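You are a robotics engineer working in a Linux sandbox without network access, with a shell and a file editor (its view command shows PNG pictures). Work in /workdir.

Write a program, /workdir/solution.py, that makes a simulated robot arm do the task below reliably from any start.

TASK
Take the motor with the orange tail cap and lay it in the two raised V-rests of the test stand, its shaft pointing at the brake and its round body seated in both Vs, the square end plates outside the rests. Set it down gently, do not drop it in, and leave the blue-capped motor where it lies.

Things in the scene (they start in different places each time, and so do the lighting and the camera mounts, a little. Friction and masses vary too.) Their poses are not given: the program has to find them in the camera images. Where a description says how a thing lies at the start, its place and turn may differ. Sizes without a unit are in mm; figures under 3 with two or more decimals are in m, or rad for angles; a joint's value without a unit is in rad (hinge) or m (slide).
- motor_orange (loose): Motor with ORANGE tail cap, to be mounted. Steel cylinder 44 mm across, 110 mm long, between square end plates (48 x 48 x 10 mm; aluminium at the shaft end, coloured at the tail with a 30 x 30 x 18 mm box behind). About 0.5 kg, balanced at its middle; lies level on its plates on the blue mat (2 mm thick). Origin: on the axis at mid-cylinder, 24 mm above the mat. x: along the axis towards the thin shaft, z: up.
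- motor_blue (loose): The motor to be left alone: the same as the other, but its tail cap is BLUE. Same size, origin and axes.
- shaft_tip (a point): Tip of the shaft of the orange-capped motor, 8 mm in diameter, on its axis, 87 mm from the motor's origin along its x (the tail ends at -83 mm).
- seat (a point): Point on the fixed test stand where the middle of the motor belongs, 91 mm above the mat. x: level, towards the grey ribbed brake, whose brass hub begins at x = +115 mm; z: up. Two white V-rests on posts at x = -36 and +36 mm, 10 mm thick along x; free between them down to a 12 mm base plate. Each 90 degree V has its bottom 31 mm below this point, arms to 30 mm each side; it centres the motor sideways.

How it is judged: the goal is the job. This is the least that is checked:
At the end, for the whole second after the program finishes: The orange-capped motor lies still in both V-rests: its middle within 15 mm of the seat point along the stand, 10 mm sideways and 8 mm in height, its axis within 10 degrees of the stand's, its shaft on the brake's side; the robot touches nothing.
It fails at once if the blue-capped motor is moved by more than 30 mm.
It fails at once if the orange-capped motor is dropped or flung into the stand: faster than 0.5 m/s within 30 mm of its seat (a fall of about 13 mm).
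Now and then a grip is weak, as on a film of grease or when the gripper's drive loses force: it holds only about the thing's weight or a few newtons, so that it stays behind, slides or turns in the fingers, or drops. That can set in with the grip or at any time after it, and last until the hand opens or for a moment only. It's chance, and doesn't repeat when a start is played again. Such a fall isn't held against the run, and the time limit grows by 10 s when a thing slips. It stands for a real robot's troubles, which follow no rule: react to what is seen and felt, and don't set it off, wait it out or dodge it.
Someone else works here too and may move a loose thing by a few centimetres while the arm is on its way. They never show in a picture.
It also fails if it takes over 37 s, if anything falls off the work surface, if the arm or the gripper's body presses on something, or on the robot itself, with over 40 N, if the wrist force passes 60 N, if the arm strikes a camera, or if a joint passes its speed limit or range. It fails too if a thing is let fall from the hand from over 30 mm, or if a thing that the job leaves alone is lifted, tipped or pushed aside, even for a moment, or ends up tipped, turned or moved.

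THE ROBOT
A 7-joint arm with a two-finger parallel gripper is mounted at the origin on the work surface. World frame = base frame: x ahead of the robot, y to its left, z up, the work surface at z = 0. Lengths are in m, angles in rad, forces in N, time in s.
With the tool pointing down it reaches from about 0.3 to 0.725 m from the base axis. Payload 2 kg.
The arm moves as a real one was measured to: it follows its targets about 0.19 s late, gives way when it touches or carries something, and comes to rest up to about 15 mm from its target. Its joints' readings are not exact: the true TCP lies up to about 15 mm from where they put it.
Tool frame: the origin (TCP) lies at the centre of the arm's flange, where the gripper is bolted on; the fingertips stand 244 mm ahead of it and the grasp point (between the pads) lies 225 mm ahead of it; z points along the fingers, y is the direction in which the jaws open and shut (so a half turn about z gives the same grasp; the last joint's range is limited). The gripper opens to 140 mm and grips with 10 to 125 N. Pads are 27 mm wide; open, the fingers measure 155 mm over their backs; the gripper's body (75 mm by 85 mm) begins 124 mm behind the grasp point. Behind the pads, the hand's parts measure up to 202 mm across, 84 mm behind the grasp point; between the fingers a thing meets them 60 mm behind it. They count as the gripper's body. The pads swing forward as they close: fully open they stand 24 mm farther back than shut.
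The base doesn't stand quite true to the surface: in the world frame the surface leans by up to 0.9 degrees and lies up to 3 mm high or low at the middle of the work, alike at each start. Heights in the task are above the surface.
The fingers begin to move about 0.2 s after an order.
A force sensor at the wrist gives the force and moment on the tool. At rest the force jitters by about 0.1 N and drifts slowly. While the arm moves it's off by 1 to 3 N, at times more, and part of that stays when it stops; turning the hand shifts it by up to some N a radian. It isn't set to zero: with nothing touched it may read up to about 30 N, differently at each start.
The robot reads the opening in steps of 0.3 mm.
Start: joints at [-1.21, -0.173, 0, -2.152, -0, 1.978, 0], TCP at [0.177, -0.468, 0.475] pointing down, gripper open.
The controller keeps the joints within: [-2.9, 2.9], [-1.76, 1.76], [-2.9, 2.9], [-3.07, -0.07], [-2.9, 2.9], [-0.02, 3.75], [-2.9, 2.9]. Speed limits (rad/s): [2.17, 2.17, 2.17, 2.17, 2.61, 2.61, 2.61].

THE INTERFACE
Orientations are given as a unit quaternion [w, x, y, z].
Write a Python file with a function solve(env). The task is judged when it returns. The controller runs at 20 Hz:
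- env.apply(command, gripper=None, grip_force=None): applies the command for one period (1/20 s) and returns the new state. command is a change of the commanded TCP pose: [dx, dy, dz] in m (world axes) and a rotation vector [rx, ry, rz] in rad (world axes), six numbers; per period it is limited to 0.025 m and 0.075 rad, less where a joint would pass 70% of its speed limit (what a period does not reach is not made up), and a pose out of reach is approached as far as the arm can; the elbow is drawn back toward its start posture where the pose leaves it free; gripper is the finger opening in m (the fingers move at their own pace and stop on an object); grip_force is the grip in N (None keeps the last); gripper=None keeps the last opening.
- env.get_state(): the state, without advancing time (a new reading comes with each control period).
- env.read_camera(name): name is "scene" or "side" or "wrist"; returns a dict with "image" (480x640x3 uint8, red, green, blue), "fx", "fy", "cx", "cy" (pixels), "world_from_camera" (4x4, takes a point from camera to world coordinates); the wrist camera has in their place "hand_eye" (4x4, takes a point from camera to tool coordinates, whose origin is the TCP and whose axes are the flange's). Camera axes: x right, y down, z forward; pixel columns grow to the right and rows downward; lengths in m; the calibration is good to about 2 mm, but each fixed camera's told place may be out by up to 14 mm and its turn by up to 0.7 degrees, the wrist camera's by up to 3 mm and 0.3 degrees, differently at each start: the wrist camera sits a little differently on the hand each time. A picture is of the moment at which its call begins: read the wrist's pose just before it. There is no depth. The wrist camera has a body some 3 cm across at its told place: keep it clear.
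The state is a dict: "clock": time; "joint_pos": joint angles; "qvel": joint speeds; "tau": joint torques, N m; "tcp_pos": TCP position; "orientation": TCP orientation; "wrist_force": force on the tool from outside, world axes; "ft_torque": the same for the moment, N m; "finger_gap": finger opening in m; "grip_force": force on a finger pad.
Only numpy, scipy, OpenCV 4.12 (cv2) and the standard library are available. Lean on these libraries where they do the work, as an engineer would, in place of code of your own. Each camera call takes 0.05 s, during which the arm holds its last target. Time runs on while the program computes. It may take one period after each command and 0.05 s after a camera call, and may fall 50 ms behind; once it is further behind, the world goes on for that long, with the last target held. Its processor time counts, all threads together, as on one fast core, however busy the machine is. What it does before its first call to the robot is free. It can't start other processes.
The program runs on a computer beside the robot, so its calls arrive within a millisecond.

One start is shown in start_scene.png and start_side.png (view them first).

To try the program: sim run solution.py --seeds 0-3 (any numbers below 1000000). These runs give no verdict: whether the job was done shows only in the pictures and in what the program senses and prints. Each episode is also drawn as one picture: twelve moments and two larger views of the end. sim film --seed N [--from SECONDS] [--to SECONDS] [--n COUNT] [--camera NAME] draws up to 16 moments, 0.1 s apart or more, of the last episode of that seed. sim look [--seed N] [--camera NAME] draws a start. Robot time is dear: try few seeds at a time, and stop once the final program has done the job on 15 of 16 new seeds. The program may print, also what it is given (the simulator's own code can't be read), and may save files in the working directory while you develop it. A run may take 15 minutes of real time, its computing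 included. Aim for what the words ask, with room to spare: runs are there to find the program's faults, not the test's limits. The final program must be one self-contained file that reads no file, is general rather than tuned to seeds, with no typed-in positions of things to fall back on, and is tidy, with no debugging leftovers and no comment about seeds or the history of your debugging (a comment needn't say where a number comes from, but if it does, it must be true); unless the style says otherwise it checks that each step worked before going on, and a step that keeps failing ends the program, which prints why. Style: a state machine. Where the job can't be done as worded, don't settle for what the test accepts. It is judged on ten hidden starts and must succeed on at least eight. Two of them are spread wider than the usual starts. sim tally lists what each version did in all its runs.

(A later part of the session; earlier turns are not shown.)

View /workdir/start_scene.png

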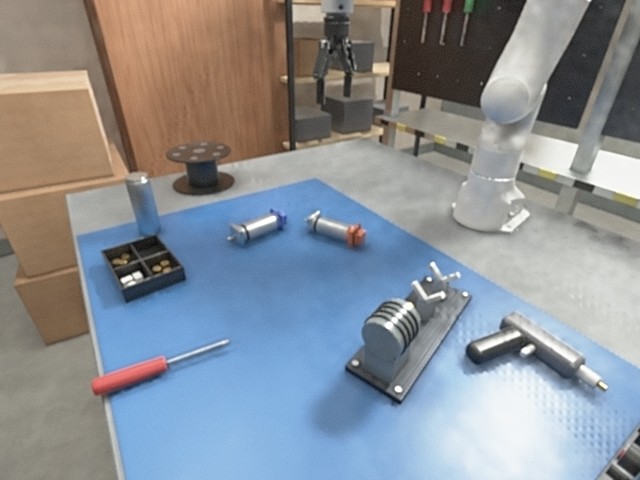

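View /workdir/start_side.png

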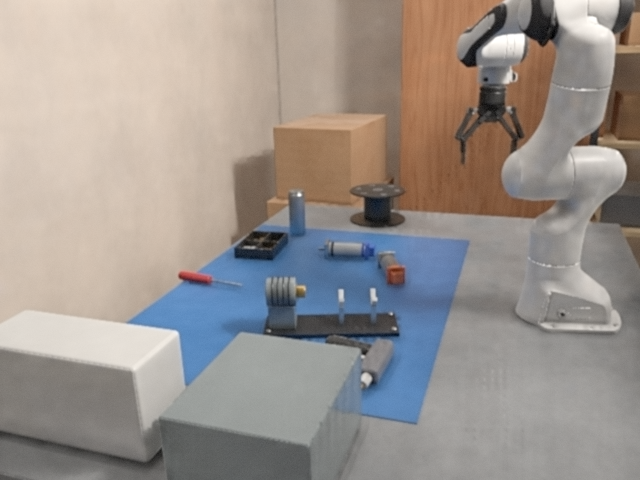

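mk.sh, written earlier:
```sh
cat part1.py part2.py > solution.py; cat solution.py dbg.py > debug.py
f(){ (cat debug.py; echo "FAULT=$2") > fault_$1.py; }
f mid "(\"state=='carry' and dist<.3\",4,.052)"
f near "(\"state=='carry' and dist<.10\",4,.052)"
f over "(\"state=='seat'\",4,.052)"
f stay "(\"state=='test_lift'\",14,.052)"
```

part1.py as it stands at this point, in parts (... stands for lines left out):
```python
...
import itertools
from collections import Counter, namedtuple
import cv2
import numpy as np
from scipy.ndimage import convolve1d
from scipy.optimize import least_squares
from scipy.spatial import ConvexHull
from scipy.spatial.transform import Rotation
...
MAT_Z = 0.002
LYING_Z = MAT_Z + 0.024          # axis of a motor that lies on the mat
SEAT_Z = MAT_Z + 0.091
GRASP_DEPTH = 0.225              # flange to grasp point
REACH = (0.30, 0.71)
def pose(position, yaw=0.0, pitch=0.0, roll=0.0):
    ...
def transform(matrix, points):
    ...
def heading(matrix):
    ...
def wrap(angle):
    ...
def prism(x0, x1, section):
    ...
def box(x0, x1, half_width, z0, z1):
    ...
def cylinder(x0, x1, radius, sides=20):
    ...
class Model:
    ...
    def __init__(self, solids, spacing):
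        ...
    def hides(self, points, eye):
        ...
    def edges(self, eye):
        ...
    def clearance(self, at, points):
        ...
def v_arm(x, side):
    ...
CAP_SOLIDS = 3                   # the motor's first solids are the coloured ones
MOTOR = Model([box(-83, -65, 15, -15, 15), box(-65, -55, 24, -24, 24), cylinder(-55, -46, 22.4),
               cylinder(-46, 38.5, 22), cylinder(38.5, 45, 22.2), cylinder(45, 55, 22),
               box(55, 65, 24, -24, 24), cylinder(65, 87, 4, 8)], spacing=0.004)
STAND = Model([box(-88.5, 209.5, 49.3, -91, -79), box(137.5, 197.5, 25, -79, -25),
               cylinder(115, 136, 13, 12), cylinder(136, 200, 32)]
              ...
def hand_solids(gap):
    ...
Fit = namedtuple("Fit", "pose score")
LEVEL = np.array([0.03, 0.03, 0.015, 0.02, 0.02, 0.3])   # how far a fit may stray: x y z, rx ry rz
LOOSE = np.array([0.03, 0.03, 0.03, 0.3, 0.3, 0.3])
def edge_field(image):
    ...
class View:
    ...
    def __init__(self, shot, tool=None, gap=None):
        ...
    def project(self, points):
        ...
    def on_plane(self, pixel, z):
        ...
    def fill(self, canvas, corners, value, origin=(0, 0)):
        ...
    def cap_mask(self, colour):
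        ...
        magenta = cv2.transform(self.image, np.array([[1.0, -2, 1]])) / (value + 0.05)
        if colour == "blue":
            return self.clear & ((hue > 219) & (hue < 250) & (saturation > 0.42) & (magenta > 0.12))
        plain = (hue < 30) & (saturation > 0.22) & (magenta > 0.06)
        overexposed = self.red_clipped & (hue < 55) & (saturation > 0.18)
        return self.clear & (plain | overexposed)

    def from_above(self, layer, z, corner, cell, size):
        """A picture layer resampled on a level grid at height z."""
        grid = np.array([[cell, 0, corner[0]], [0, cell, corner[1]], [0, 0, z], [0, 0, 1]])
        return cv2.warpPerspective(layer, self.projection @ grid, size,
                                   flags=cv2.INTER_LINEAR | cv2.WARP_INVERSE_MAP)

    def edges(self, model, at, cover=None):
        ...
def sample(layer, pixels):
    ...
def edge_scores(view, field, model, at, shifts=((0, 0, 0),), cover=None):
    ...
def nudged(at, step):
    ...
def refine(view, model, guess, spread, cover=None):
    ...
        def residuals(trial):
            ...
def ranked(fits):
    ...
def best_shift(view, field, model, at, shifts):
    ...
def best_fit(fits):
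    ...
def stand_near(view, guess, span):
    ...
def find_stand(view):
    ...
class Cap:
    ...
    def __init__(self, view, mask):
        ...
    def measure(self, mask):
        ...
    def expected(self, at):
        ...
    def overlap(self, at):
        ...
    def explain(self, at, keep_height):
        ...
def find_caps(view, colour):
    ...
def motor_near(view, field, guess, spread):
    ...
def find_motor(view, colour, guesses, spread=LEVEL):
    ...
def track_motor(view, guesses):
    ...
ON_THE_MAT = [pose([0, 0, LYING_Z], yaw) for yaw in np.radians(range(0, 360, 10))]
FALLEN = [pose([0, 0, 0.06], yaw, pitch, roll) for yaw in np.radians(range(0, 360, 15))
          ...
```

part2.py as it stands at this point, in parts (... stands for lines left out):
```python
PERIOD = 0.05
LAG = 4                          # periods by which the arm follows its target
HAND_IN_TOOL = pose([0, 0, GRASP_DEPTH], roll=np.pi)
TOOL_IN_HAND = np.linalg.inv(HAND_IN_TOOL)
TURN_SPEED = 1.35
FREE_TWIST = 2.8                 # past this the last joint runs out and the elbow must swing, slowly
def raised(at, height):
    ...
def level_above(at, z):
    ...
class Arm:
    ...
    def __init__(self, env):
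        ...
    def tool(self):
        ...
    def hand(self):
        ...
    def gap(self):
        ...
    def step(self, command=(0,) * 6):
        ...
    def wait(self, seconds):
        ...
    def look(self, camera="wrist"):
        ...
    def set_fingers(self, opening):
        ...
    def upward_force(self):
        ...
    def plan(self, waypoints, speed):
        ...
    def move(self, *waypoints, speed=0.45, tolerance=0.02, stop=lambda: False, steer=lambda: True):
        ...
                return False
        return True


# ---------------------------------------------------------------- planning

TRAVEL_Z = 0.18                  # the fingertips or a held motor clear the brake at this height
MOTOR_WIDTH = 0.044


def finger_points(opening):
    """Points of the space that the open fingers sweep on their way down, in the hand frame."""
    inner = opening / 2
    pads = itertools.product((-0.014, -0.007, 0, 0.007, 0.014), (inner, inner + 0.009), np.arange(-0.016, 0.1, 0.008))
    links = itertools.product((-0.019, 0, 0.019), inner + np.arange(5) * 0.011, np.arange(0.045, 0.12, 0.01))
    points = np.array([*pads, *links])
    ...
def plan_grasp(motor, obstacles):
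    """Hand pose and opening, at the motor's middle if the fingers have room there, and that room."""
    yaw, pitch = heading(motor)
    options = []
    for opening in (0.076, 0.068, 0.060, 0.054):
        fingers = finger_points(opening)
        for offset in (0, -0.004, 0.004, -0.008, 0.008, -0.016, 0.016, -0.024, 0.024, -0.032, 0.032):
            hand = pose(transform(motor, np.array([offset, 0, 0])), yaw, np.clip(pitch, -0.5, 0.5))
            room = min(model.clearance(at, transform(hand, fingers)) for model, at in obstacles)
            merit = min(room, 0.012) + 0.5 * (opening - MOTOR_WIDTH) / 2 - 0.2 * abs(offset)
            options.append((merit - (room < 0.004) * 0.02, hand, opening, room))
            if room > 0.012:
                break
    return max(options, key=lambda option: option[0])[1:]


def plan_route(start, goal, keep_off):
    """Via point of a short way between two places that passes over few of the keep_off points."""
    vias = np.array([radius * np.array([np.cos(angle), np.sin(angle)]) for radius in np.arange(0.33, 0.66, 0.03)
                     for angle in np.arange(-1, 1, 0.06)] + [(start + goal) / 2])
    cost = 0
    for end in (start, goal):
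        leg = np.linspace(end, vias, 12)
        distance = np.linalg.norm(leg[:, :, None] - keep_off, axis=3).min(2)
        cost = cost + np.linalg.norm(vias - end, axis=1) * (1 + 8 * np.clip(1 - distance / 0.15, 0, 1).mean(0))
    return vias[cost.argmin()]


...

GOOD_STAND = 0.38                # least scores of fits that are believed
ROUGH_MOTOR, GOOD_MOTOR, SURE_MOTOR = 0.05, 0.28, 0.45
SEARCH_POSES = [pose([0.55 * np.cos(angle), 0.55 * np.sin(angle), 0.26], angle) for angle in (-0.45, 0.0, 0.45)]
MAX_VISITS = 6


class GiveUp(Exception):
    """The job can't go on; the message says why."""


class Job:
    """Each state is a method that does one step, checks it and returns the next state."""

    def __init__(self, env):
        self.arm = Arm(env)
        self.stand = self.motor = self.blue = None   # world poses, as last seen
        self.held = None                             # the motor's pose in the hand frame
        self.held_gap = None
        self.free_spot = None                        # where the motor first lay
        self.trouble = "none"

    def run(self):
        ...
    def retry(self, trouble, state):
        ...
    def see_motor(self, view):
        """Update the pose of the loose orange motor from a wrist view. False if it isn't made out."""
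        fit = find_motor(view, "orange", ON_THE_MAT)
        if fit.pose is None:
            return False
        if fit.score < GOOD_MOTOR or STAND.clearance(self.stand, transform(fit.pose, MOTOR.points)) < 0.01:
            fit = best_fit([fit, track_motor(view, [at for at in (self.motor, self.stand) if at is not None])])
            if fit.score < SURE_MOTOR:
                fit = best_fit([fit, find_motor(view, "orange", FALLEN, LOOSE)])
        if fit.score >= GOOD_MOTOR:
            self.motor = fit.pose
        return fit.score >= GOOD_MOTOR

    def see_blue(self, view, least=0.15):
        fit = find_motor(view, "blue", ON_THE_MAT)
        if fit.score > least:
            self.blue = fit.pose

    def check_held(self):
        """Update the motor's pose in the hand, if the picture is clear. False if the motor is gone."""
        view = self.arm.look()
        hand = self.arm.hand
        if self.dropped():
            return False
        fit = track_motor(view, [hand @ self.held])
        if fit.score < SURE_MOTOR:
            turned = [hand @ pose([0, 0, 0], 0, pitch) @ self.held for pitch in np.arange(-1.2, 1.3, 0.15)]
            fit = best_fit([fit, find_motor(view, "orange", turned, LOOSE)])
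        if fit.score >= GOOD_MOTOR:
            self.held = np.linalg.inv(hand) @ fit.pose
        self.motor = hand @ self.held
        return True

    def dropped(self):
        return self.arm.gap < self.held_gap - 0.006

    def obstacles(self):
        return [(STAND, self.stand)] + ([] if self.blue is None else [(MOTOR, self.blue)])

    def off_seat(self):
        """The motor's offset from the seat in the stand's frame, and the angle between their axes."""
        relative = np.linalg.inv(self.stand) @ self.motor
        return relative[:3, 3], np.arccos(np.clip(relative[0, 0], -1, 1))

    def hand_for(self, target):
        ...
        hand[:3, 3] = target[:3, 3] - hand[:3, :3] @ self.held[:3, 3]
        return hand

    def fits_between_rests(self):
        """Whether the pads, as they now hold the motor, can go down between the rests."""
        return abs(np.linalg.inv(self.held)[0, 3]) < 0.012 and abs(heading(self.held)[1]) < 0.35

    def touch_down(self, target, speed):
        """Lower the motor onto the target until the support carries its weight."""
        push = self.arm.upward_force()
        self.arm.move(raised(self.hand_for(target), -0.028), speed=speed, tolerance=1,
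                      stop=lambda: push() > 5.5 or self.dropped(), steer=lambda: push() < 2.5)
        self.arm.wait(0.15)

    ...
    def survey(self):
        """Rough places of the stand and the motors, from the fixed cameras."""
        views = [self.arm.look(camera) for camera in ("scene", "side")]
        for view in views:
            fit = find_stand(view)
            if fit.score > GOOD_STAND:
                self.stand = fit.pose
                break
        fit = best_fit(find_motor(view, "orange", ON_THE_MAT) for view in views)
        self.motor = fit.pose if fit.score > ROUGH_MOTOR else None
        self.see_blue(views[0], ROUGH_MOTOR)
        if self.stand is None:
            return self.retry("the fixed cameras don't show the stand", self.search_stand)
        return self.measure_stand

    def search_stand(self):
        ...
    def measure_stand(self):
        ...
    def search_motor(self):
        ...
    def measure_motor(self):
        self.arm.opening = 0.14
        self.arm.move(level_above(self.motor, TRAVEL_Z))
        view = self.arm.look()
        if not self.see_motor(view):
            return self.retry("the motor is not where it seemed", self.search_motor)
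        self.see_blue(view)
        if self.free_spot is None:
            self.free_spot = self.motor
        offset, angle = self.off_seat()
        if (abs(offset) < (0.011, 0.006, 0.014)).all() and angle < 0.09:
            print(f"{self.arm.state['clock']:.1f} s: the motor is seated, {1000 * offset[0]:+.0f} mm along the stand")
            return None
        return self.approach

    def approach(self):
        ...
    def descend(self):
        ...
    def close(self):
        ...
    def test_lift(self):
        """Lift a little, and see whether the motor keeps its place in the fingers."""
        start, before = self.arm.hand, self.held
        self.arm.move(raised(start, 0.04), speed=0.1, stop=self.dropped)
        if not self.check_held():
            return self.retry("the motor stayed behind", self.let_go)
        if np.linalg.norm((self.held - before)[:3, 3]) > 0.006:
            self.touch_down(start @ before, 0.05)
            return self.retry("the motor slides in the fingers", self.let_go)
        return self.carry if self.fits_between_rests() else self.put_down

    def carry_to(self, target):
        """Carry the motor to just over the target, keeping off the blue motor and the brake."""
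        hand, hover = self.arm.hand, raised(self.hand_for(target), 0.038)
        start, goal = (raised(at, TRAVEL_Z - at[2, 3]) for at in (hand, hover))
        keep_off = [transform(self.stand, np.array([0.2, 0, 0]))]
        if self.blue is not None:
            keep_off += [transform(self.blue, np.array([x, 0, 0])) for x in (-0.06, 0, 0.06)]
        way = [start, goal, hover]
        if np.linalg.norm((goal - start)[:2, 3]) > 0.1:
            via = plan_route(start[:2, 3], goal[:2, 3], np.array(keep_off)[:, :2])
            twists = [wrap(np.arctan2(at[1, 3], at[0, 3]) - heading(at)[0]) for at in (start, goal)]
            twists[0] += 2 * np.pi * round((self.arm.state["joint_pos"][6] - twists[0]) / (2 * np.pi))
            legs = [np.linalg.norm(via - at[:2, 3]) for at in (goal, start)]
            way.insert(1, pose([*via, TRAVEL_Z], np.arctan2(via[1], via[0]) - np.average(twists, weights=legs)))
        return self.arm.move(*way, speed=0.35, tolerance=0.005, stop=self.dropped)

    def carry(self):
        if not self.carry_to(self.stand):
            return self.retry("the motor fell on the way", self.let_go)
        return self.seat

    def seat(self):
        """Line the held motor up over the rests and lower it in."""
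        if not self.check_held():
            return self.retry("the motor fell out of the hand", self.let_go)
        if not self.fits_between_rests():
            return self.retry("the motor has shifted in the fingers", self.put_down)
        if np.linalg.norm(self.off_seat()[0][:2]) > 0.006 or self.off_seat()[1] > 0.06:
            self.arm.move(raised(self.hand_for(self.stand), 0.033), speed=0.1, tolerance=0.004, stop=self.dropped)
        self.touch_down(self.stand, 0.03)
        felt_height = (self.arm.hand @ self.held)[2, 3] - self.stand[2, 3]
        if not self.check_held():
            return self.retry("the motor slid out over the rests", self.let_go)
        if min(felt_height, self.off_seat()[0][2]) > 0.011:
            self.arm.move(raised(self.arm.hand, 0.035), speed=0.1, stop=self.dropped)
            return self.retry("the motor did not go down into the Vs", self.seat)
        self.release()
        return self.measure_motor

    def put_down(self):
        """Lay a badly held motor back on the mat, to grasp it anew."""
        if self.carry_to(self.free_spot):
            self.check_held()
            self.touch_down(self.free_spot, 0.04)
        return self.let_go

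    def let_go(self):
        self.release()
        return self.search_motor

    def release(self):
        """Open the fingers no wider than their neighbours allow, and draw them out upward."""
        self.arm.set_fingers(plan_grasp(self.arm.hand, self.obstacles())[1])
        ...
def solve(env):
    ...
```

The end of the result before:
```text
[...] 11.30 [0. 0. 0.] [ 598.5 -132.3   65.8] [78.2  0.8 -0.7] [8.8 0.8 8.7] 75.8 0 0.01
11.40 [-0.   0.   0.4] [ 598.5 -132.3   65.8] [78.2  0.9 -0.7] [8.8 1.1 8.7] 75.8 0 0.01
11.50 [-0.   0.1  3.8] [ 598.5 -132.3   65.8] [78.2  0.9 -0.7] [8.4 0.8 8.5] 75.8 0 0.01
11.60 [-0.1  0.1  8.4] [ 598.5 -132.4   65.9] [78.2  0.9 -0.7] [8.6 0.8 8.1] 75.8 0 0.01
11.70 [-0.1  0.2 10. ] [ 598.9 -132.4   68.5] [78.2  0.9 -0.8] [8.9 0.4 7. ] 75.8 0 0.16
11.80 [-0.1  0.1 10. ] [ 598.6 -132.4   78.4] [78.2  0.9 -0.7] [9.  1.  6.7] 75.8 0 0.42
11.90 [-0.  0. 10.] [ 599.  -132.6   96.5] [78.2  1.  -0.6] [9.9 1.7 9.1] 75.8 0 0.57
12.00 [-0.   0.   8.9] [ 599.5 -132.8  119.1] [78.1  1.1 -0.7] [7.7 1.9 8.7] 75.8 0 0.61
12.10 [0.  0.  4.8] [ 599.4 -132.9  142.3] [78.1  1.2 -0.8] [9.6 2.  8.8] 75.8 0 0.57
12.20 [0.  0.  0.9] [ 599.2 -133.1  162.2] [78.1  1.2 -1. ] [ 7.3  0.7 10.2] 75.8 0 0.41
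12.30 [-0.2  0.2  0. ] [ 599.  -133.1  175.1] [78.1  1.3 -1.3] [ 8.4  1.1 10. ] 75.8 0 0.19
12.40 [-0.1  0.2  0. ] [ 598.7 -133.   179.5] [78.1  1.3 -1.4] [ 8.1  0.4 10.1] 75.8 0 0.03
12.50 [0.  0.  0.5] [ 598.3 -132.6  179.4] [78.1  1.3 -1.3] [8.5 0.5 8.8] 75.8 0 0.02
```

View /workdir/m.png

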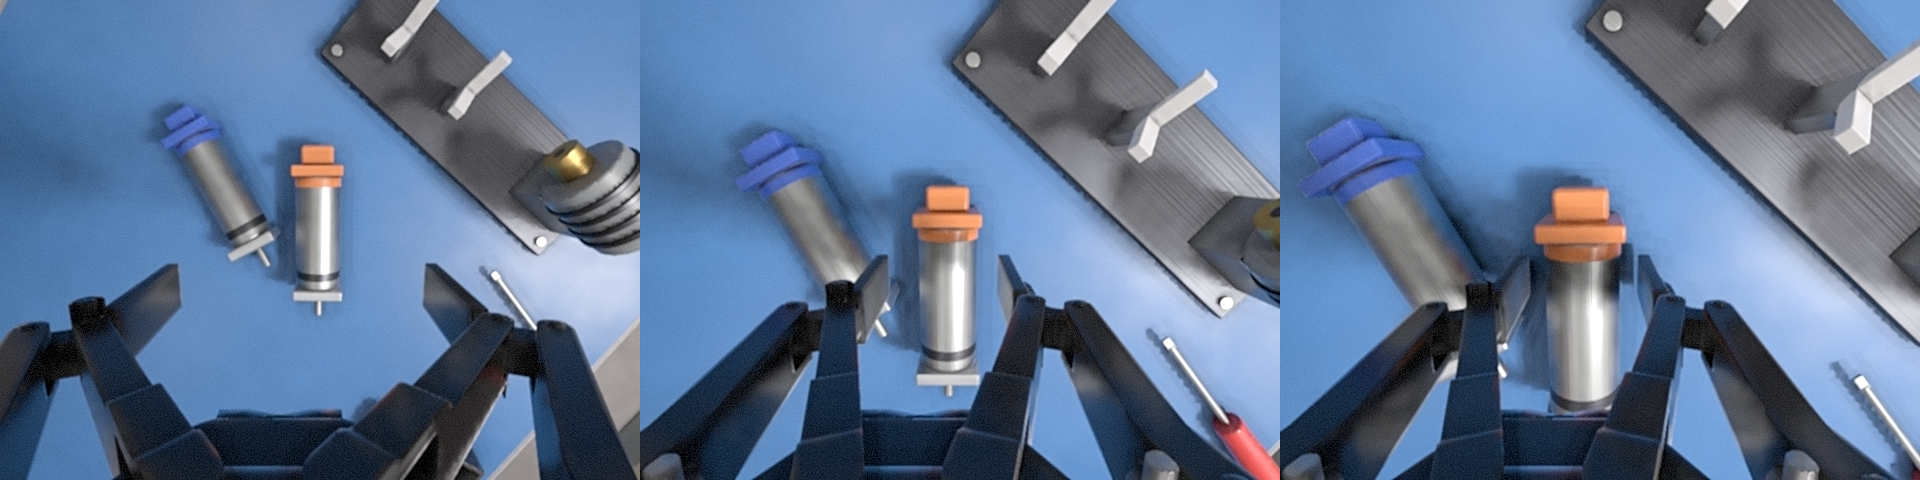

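```bash
cd /workdir; python3 - <<'E'
s=open('part1.py').read()
s=s.replace('''    def from_above''','''    def shows_mat(self, points):
        """Whether the picture has the mat's blue at each point. Takes rows of points."""
        red, _, blue = np.moveaxis(sample(self.image, self.project(points)), 2, 0)
        return blue - red > 0.15 * blue + 0.02

    def from_above''')
open('part1.py','w').write(s)
s=open('part2.py').read()
s=s.replace("-0.016, 0.016, -0.024, 0.024, -0.032, 0.032","-0.018, 0.018, -0.028, 0.028")
s=s.replace('''            merit = min(room, 0.012) + 0.5 * (opening - MOTOR_WIDTH) / 2 - 0.2 * abs(offset)
            options.append((merit - (room < 0.004) * 0.02, hand, opening, room))
''','''            merit = min(room, 0.012) + 0.25 * (opening - MOTOR_WIDTH) - 0.2 * abs(offset)
            merit -= 0.02 * (room < 0.004) + 0.008 * (abs(offset) > MAX_OFF_CENTRE)
            options.append((merit, hand, opening, room))
''')
s=s.replace("MOTOR_WIDTH = 0.044\n","MOTOR_WIDTH = 0.044\nMAX_OFF_CENTRE = 0.012           # held farther from its middle, the pads would meet a rest\n")
s=s.replace("[0, 3]) < 0.012 and","[0, 3]) < MAX_OFF_CENTRE and")
s=s.replace('''        cost = cost + np.linalg.norm(vias - end, axis=1) * (1 + 8 * np.clip(1 - distance / 0.15, 0, 1).mean(0))
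    return vias[cost.argmin()]
''','''        risk = (np.clip(1 - distance / 0.17, 0, 1) ** 2).mean(0)
        cost = cost + np.linalg.norm(vias - end, axis=1) * (1 + 25 * risk)
    return vias[cost.argmin()]


def plan_free_spot(view, motor, obstacles):
    """The nearest pose on bare mat with room for the motor and the fingers, or None."""
    steps = np.arange(-8, 9) * 0.025
    spots = [pose([*(motor[:2, 3] + step), LYING_Z], heading(motor)[0])
             for step in sorted(itertools.product(steps, steps), key=np.linalg.norm)]
    footprint = np.array(list(itertools.product(np.linspace(-0.11, 0.11, 15), np.linspace(-0.07, 0.07, 11), [-0.02])))
    bare = view.shows_mat(np.array([transform(spot, footprint) for spot in spots])).mean(1) > 0.98
    for spot in itertools.compress(spots, bare):
        if (0.35 < np.hypot(*spot[:2, 3]) < 0.68
                and all(model.clearance(at, transform(spot, footprint)) > 0.01 for model, at in obstacles)):
            return spot
    return None
''')
s=s.replace('''        self.free_spot = None                        # where the motor first lay
''','''        self.first_spot = None                       # where the motor first lay
        self.overview = None                         # the scene camera's first picture
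''')
s=s.replace('''        if self.free_spot is None:
            self.free_spot = self.motor''','''        if self.first_spot is None:
            self.first_spot = self.motor''')
s=s.replace('''        self.see_blue(views[0], ROUGH_MOTOR)''','''        self.overview = views[0]
        self.see_blue(self.overview, ROUGH_MOTOR)''')
s=s.replace('''        if fit.score >= GOOD_MOTOR:
            self.held = np.linalg.inv(hand) @ fit.pose
        self.motor = hand @ self.held
        return True
''','''        if fit.score >= GOOD_MOTOR:
            self.held = np.linalg.inv(hand) @ fit.pose
        self.motor = hand @ self.held
        return not self.dropped() and MOTOR.clearance(self.held, np.zeros((1, 3))) < 0.005

    def slip_watch(self):
        """A stop condition for moves: the fingers have shut, or a glance shows the motor shifted."""
        ticks = itertools.count(1)

        def slipped():
            if self.dropped() or next(ticks) % 10:
                return self.dropped()
            view = self.arm.look()
            fit = refine(view, MOTOR, self.arm.hand @ self.held, LOOSE)
            return fit.score < GOOD_MOTOR or has_shifted(self.held, np.linalg.inv(self.arm.hand) @ fit.pose)
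        return slipped
''')
s=s.replace('''class GiveUp''','''def has_shifted(before, after):
    """Whether two poses of the motor in the hand differ by more than the fits' scatter."""
    return np.linalg.norm((after - before)[:3, 3]) > 0.007 or after[:3, 0] @ before[:3, 0] < np.cos(0.13)


class GiveUp''')
s=s.replace("if np.linalg.norm((self.held - before)[:3, 3]) > 0.006:","if has_shifted(before, self.held):")
a=s.index("    def carry_to");b=s.index("    def carry(self)")
ct=s[a:b];s=s[:a]+s[b:]
ct=ct.replace("def carry_to(self, target):","def carry_to(self, target, stop):").replace("stop=self.dropped","stop=stop")
ct=ct.replace('''        way = [start, goal, hover]
        if np.linalg.norm((goal - start)[:2, 3]) > 0.1:''','''        distance = np.linalg.norm((goal - start)[:2, 3])
        way = [start, goal, hover] if distance > 0.02 else [hover]
        if distance > 0.15:''')
s=s.replace("    def touch_down",ct+"    def touch_down")
a=s.index("    def carry(self)");b=s.index("    def seat(self)")
s=s[:a]+'''    def carry(self):
        before = self.held
        if self.carry_to(self.stand, self.slip_watch()):
            return self.seat
        self.arm.wait(0.3)
        if not self.check_held():
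            return self.retry("the motor fell on the way", self.let_go)
        if np.linalg.norm(self.off_seat()[0][:2]) < 0.1:
            return self.seat
        if has_shifted(before, self.held):
            return self.retry("the motor shifts in the fingers", self.put_down)
        return self.carry

'''+s[b:]
s=s.replace('''        if np.linalg.norm(self.off_seat()[0][:2]) > 0.006 or self.off_seat()[1] > 0.06:
            self.arm.move(raised(self.hand_for(self.stand), 0.033), speed=0.1, tolerance=0.004, stop=self.dropped)
''','''        offset, angle = self.off_seat()
        if np.linalg.norm(offset[:2]) > 0.006 or offset[2] > 0.055 or angle > 0.09:
            self.carry_to(self.stand, self.dropped)
''')
a=s.index("    def put_down");b=s.index("    def let_go")
s=s[:a]+'''    def put_down(self):
        """Lay a badly held motor on the mat, to grasp it anew."""
        spot = plan_free_spot(self.overview, self.motor, self.obstacles())
        spot = self.first_spot if spot is None else spot
        if self.carry_to(spot, self.dropped) and self.check_held():
            self.touch_down(spot, 0.05)
        return self.let_go

'''+s[b:]
open('part2.py','w').write(s)
E
sh mk.sh; for s in $(seq 100 129); do sim look --seed $s; done | awk '{print $2}' > looks.txt; python3 -c "
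import cv2,numpy as np
ims=[cv2.putText(cv2.imread(f.strip())[160:480,90:490].copy(),str(100+i),(5,25),0,.8,(0,255,255),2) for i,f in enumerate(open('looks.txt'))]
cv2.imwrite('m.png',np.vstack([np.hstack(ims[i:i+5]) for i in range(0,30,5)]))"
```

View /workdir/m.png

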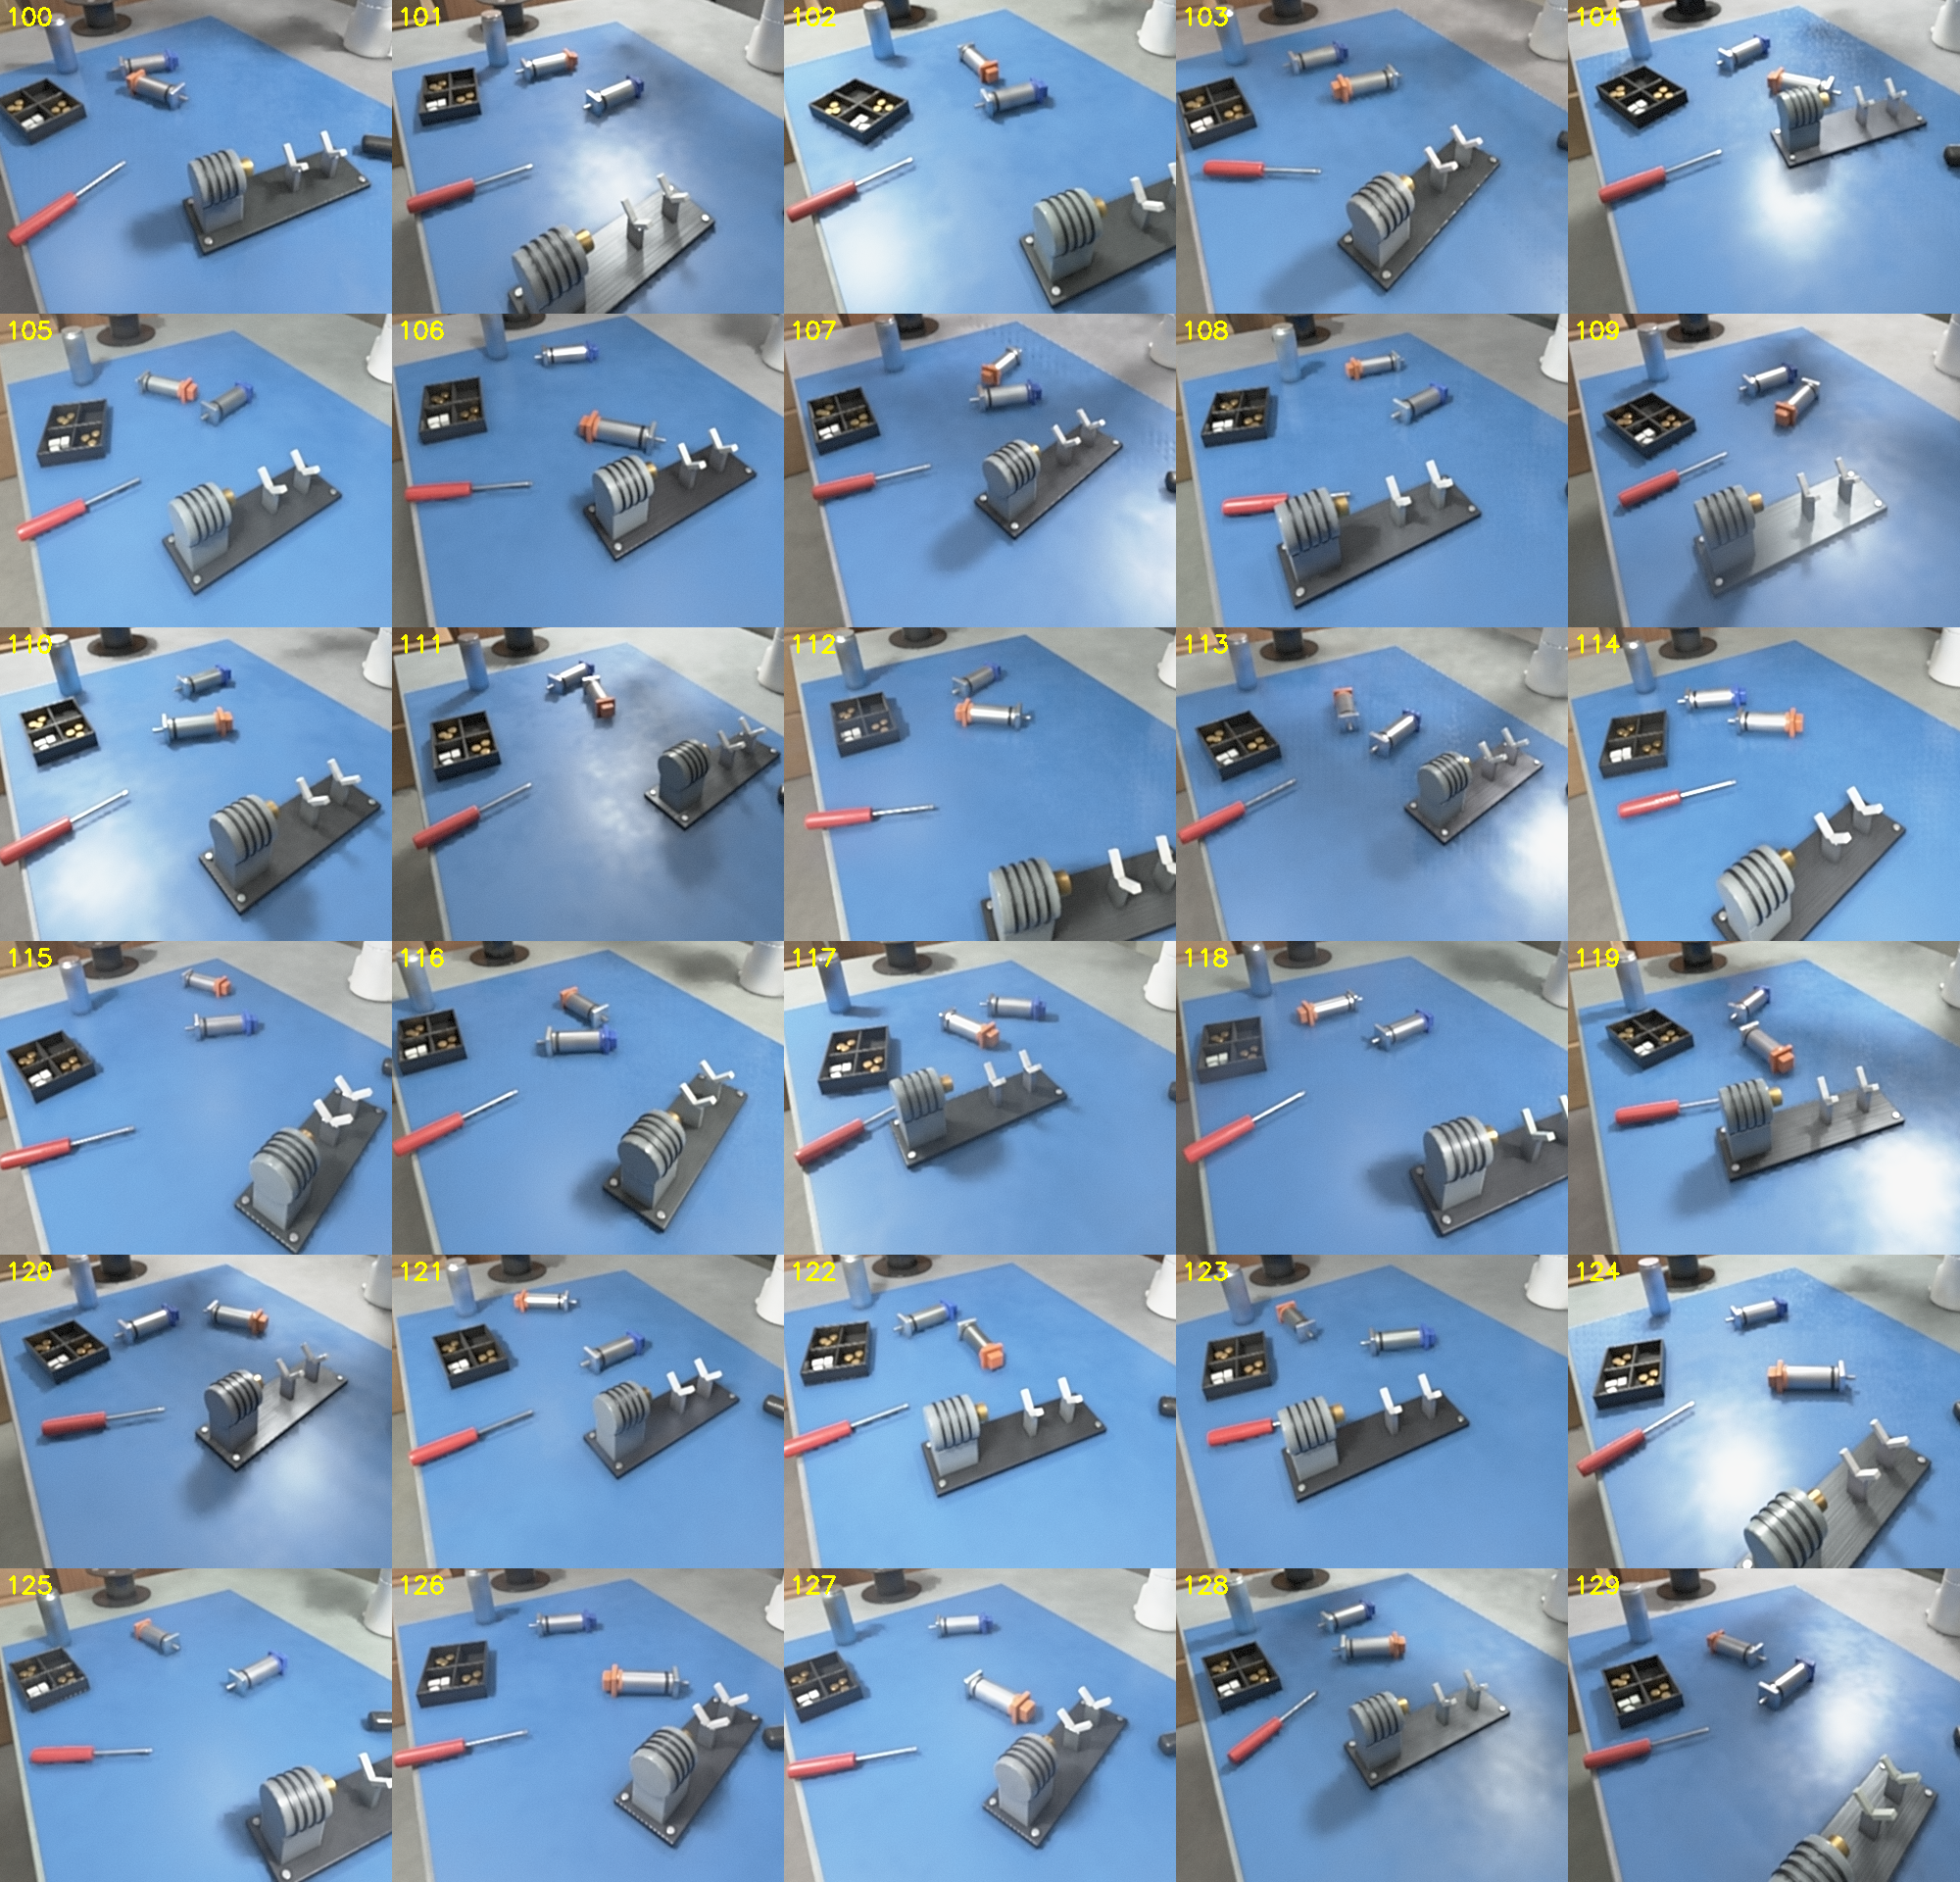

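```bash
cd /workdir; for s in 103 108 121 104 111; do sim run debug.py --seeds $s; done > o.txt; grep -v -e '#' -e drawn -e printed -e '^1 run' o.txt
```

```text
seed 103: ran (31.72 s, 1.72 s of it while the program computed)
  peaks (forces smoothed over 0.04 s; joint_speed as a share of its limit): {'wrist_N': 32.92, 'joint_speed': 0.7}; upsets: ['motor_orange was moved 18 mm at 2.1 s']
    0.1 survey gap 140.0 q7 -0.00 
    3.5 measure_stand gap 140.0 q7 0.16 stand [572.5 206.1  98.4] [14.8 -1.1 -0.3]
    8.5 measure_motor gap 140.0 q7 2.88  rel [-105.6 -322.4  -72.6] [155.6  -1.1   0.3] blue [ 609.8 -289.7   28.8] [-3.1  0.  -0.2]
    9.9 approach gap 76.2 q7 2.74 grasp (0.076, np.float64(0.04836564199008286))
    11.3 descend gap 76.2 q7 2.69 held [-0.6 -3.7 -0.3] [ 0.1 -0.6  0.3]
    11.9 close gap 41.4 q7 2.69 held [1.2 2.  2.6] [ 0.5 -2.3  1.9]
    12.8 s: the motor stayed behind; going on with 'let_go'
    12.8 test_lift gap 22.4 q7 2.76 held [1.2 2.  2.6] [ 0.5 -2.3  1.9]
    14.6 let_go gap 75.8 q7 2.86 
    15.4 search_motor gap 140.0 q7 2.86 
    16.6 measure_motor gap 140.0 q7 2.81  rel [-106.5 -328.8  -74. ] [156.1  -1.1   0.3] blue [ 609.1 -290.1   29. ] [-3.7  0.   0. ]
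    17.8 approach gap 76.2 q7 2.71 grasp (0.076, np.float64(0.042872375217304186))
    19.4 descend gap 76.2 q7 2.69 held [-2.4 -1.8 -0.4] [-0.  -1.1  0.7]
    20.0 close gap 41.4 q7 2.69 held [ 2.2  2.  -0.2] [ 0.3 -1.8  1.9]
    21.0 test_lift gap 41.4 q7 2.76 held [ 2.2  2.  -0.2] [ 0.3 -1.8  2.1]
    25.4 carry gap 41.4 q7 0.08 
    29.5 seat gap 75.8 q7 0.07 held [-0.2  1.8  3.3] [ 0.2 -1.2  1.6] rel [-0.8  2.  -1.5] [ 0.  -0.3  2. ]
    30.2 s: the motor is seated, +1 mm along the stand
    30.2 measure_motor gap 140.0 q7 0.07  rel [ 0.5 -0.1 -2. ] [-0.2  0.1  1.1] blue [ 609.1 -290.1   29. ] [-3.7  0.   0. ]
    key 0.8583_0.5089
seed 108: ran (31.27 s, 1.97 s of it while the program computed)
  peaks (forces smoothed over 0.04 s; joint_speed as a share of its limit): {'wrist_N': 9.68, 'joint_speed': 0.6}; upsets: ['motor_orange was moved 27 mm at 1.8 s']
    0.1 survey gap 140.0 q7 0.00 
    3.9 measure_stand gap 140.0 q7 0.47 stand [663.6 199.7  93.6] [-2.8 -0.7 -0.4]
    7.2 measure_motor gap 140.0 q7 2.75  rel [-184.5 -519.4  -71.6] [175.3  -0.6   0.1] blue [465.7 -42.5  34.8] [12.4  0.  -0.2]
    8.7 approach gap 76.2 q7 2.67 grasp (0.076, np.float64(0.1493938695401542))
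    10.2 descend gap 76.2 q7 2.64 held [-0.5 -1.6 -1.9] [-0.   0.2  0.7]
    10.8 close gap 41.1 q7 2.64 held [ 0.6  0.  -2.5] [ 0. -0.  2.]
    11.8 test_lift gap 41.1 q7 2.64 held [ 0.8  0.1 -3.2] [ 0.1 -1.9  2.3]
    12.6 s: the motor fell on the way; going on with 'let_go'
    12.6 carry gap 0.0 q7 2.64 
    14.2 let_go gap 75.8 q7 2.64 
    15.1 search_motor gap 140.0 q7 2.64 
    15.9 measure_motor gap 140.0 q7 2.67  rel [-184.9 -519.8  -71.7] [175.2  -0.7  -0.2] blue [475.  -61.3  17.4] [11.   0.  -0.2]
    17.0 approach gap 76.2 q7 2.68 grasp (0.076, np.float64(0.13044554205298298))
    19.1 descend gap 76.2 q7 2.69 held [-0.1 -1.6 -2.2] [ 0.  -0.4 -0.2]
    19.7 close gap 41.1 q7 2.69 held [-0.   0.  -0.4] [-0.1 -1.4  2. ]
    20.7 test_lift gap 41.1 q7 2.69 held [ 0.1  0.  -0.5] [ 0.  -1.7  1.9]
    25.4 carry gap 41.1 q7 0.44 
    29.1 seat gap 75.8 q7 0.36 held [-0.2 -0.2 -2.3] [-0.  -1.1 -1.1] rel [-0.4  1.   0.9] [ 0.2 -0.5 -0.7]
    29.7 s: the motor is seated, +2 mm along the stand
    29.7 measure_motor gap 140.0 q7 0.36  rel [ 2.2 -0.4 -0.6] [ 0.  -1.9  0.6] blue [475.  -61.3  17.4] [11.   0.  -0.2]
    key 0.8729_0.5291
seed 121: ran (23.91 s, 1.36 s of it while the program computed)
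  peaks (forces smoothed over 0.04 s; joint_speed as a share of its limit): {'wrist_N': 7.01, 'joint_speed': 0.46}; upsets: ['motor_orange was moved 15 mm at 5.9 s']
    0.1 survey gap 140.0 q7 0.00 
    3.3 measure_stand gap 140.0 q7 0.19 stand [490.1 154.   97.5] [ 5.2 -0.6 -0.4]
    7.7 measure_motor gap 140.0 q7 2.88  rel [  48.2 -517.2  -75.7] [144.   -0.7   0.2] blue [524.6 -27.9  19. ] [ 2.1 -0.7  0.1]
    9.1 approach gap 76.2 q7 2.86 grasp (0.076, np.float64(0.2252633148680048))
    11.2 descend gap 76.2 q7 2.79 held [-1.2 -0.7 -1.2] [-0.1  0.7  0.9]
    11.7 close gap 41.1 q7 2.79 held [0.4 2.4 0.7] [0.4 0.2 1.8]
    12.8 test_lift gap 41.1 q7 2.79 held [ 0.6  2.5 -0.2] [ 0.6 -1.8  2.2]
    17.9 carry gap 41.1 q7 0.24 
    21.6 seat gap 75.8 q7 0.20 held [ 0.2  2.  -0.8] [ 0.5 -0.6 -0.5] rel [ 0.8  1.8 -0.3] [-0.   1.7 -0. ]
    22.1 s: the motor is seated, +2 mm along the stand
    22.1 measure_motor gap 140.0 q7 0.20  rel [ 1.6 -0.3 -1.6] [ 0.1 -0.4  2.2] blue [543.8 -54.4  21.4] [ 7.2 -0.7 -0.2]
    key 0.8660_0.5230
seed 104: ran (20.52 s, 1.23 s of it while the program computed)
  peaks (forces smoothed over 0.04 s; joint_speed as a share of its limit): {'wrist_N': 8.17, 'joint_speed': 0.58}
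    0.1 survey gap 140.0 q7 0.00 
    3.4 measure_stand gap 140.0 q7 0.36 stand [461.9 129.9  93.5] [-10.3  -0.8  -0.3]
    6.0 measure_motor gap 140.0 q7 -2.25  rel [  91.  -149.2  -68.1] [136.3  -0.3   0.2] blue [ 553.7 -255.3   17.6] [13.4 -0.  -0.1]
    7.1 approach gap 76.2 q7 -2.26 grasp (0.076, np.float64(0.04169662164802564))
    9.1 descend gap 76.2 q7 -2.25 held [-0.2 -1.1 -0.1] [-0.2 -0.8 -0.1]
    9.7 close gap 41.1 q7 -2.25 held [1.  0.  1.4] [ 0.  -2.3 -0.1]
    10.7 test_lift gap 41.1 q7 -2.25 held [ 1.1 -0.1  1.7] [ 0.1 -1.6 -0.8]
    14.7 carry gap 41.1 q7 0.44 
    18.4 seat gap 75.8 q7 0.45 held [ 0.4 -0.1  2. ] [ 0.1 -1.8  0.7] rel [0.1 2.6 1.9] [-0.4 -0.7  1.6]
    19.0 s: the motor is seated, +2 mm along the stand
    19.0 measure_motor gap 140.0 q7 0.45  rel [1.7 0.3 0.5] [ 0.4 -0.8  0.8] blue [ 553.7 -255.3   17.6] [13.4 -0.  -0.1]
    key 0.8900_0.5319
seed 111: ran (20.12 s, 1.67 s of it while the program computed)
  peaks (forces smoothed over 0.04 s; joint_speed as a share of its limit): {'wrist_N': 7.35, 'joint_speed': 0.4}
    0.1 survey gap 140.0 q7 0.00 
    3.5 measure_stand gap 140.0 q7 0.08 stand [393.4 169.8  97.8] [ 8.2 -0.6 -0.4]
    5.7 measure_motor gap 140.0 q7 1.35  rel [  72.3 -371.2  -77.7] [-109.1   -0.4   -0.5] blue [ 516.9 -315.2   13.8] [17.9 -0.4 -0.1]
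    6.9 approach gap 76.2 q7 1.45 grasp (0.076, np.float64(0.04344064464787375))
    8.9 descend gap 76.2 q7 1.45 held [-1.9  0.9 -1.4] [ 0.3  0.1 -0.6]
    9.5 close gap 41.1 q7 1.45 held [-1.4  0.8 -0.5] [ 0.3 -1.3 -0.4]
    10.5 test_lift gap 41.1 q7 1.45 held [-1.   0.7 -1.2] [ 0.4 -2.2 -0.4]
    14.0 carry gap 41.1 q7 0.24 
    17.9 seat gap 75.8 q7 0.24 held [-2.2  0.9  1.2] [ 0.4 -0.6 -0.7] rel [ 0.4  2.8 -0.9] [-0.  -0.   0.5]
    18.5 s: the motor is seated, +2 mm along the stand
    18.5 measure_motor gap 140.0 q7 0.24  rel [ 2.1  1.2 -1.6] [ 0.5 -0.4  0.5] blue [ 516.9 -315.2   13.8] [17.9 -0.4 -0.1]
    key 0.8679_0.5279
```

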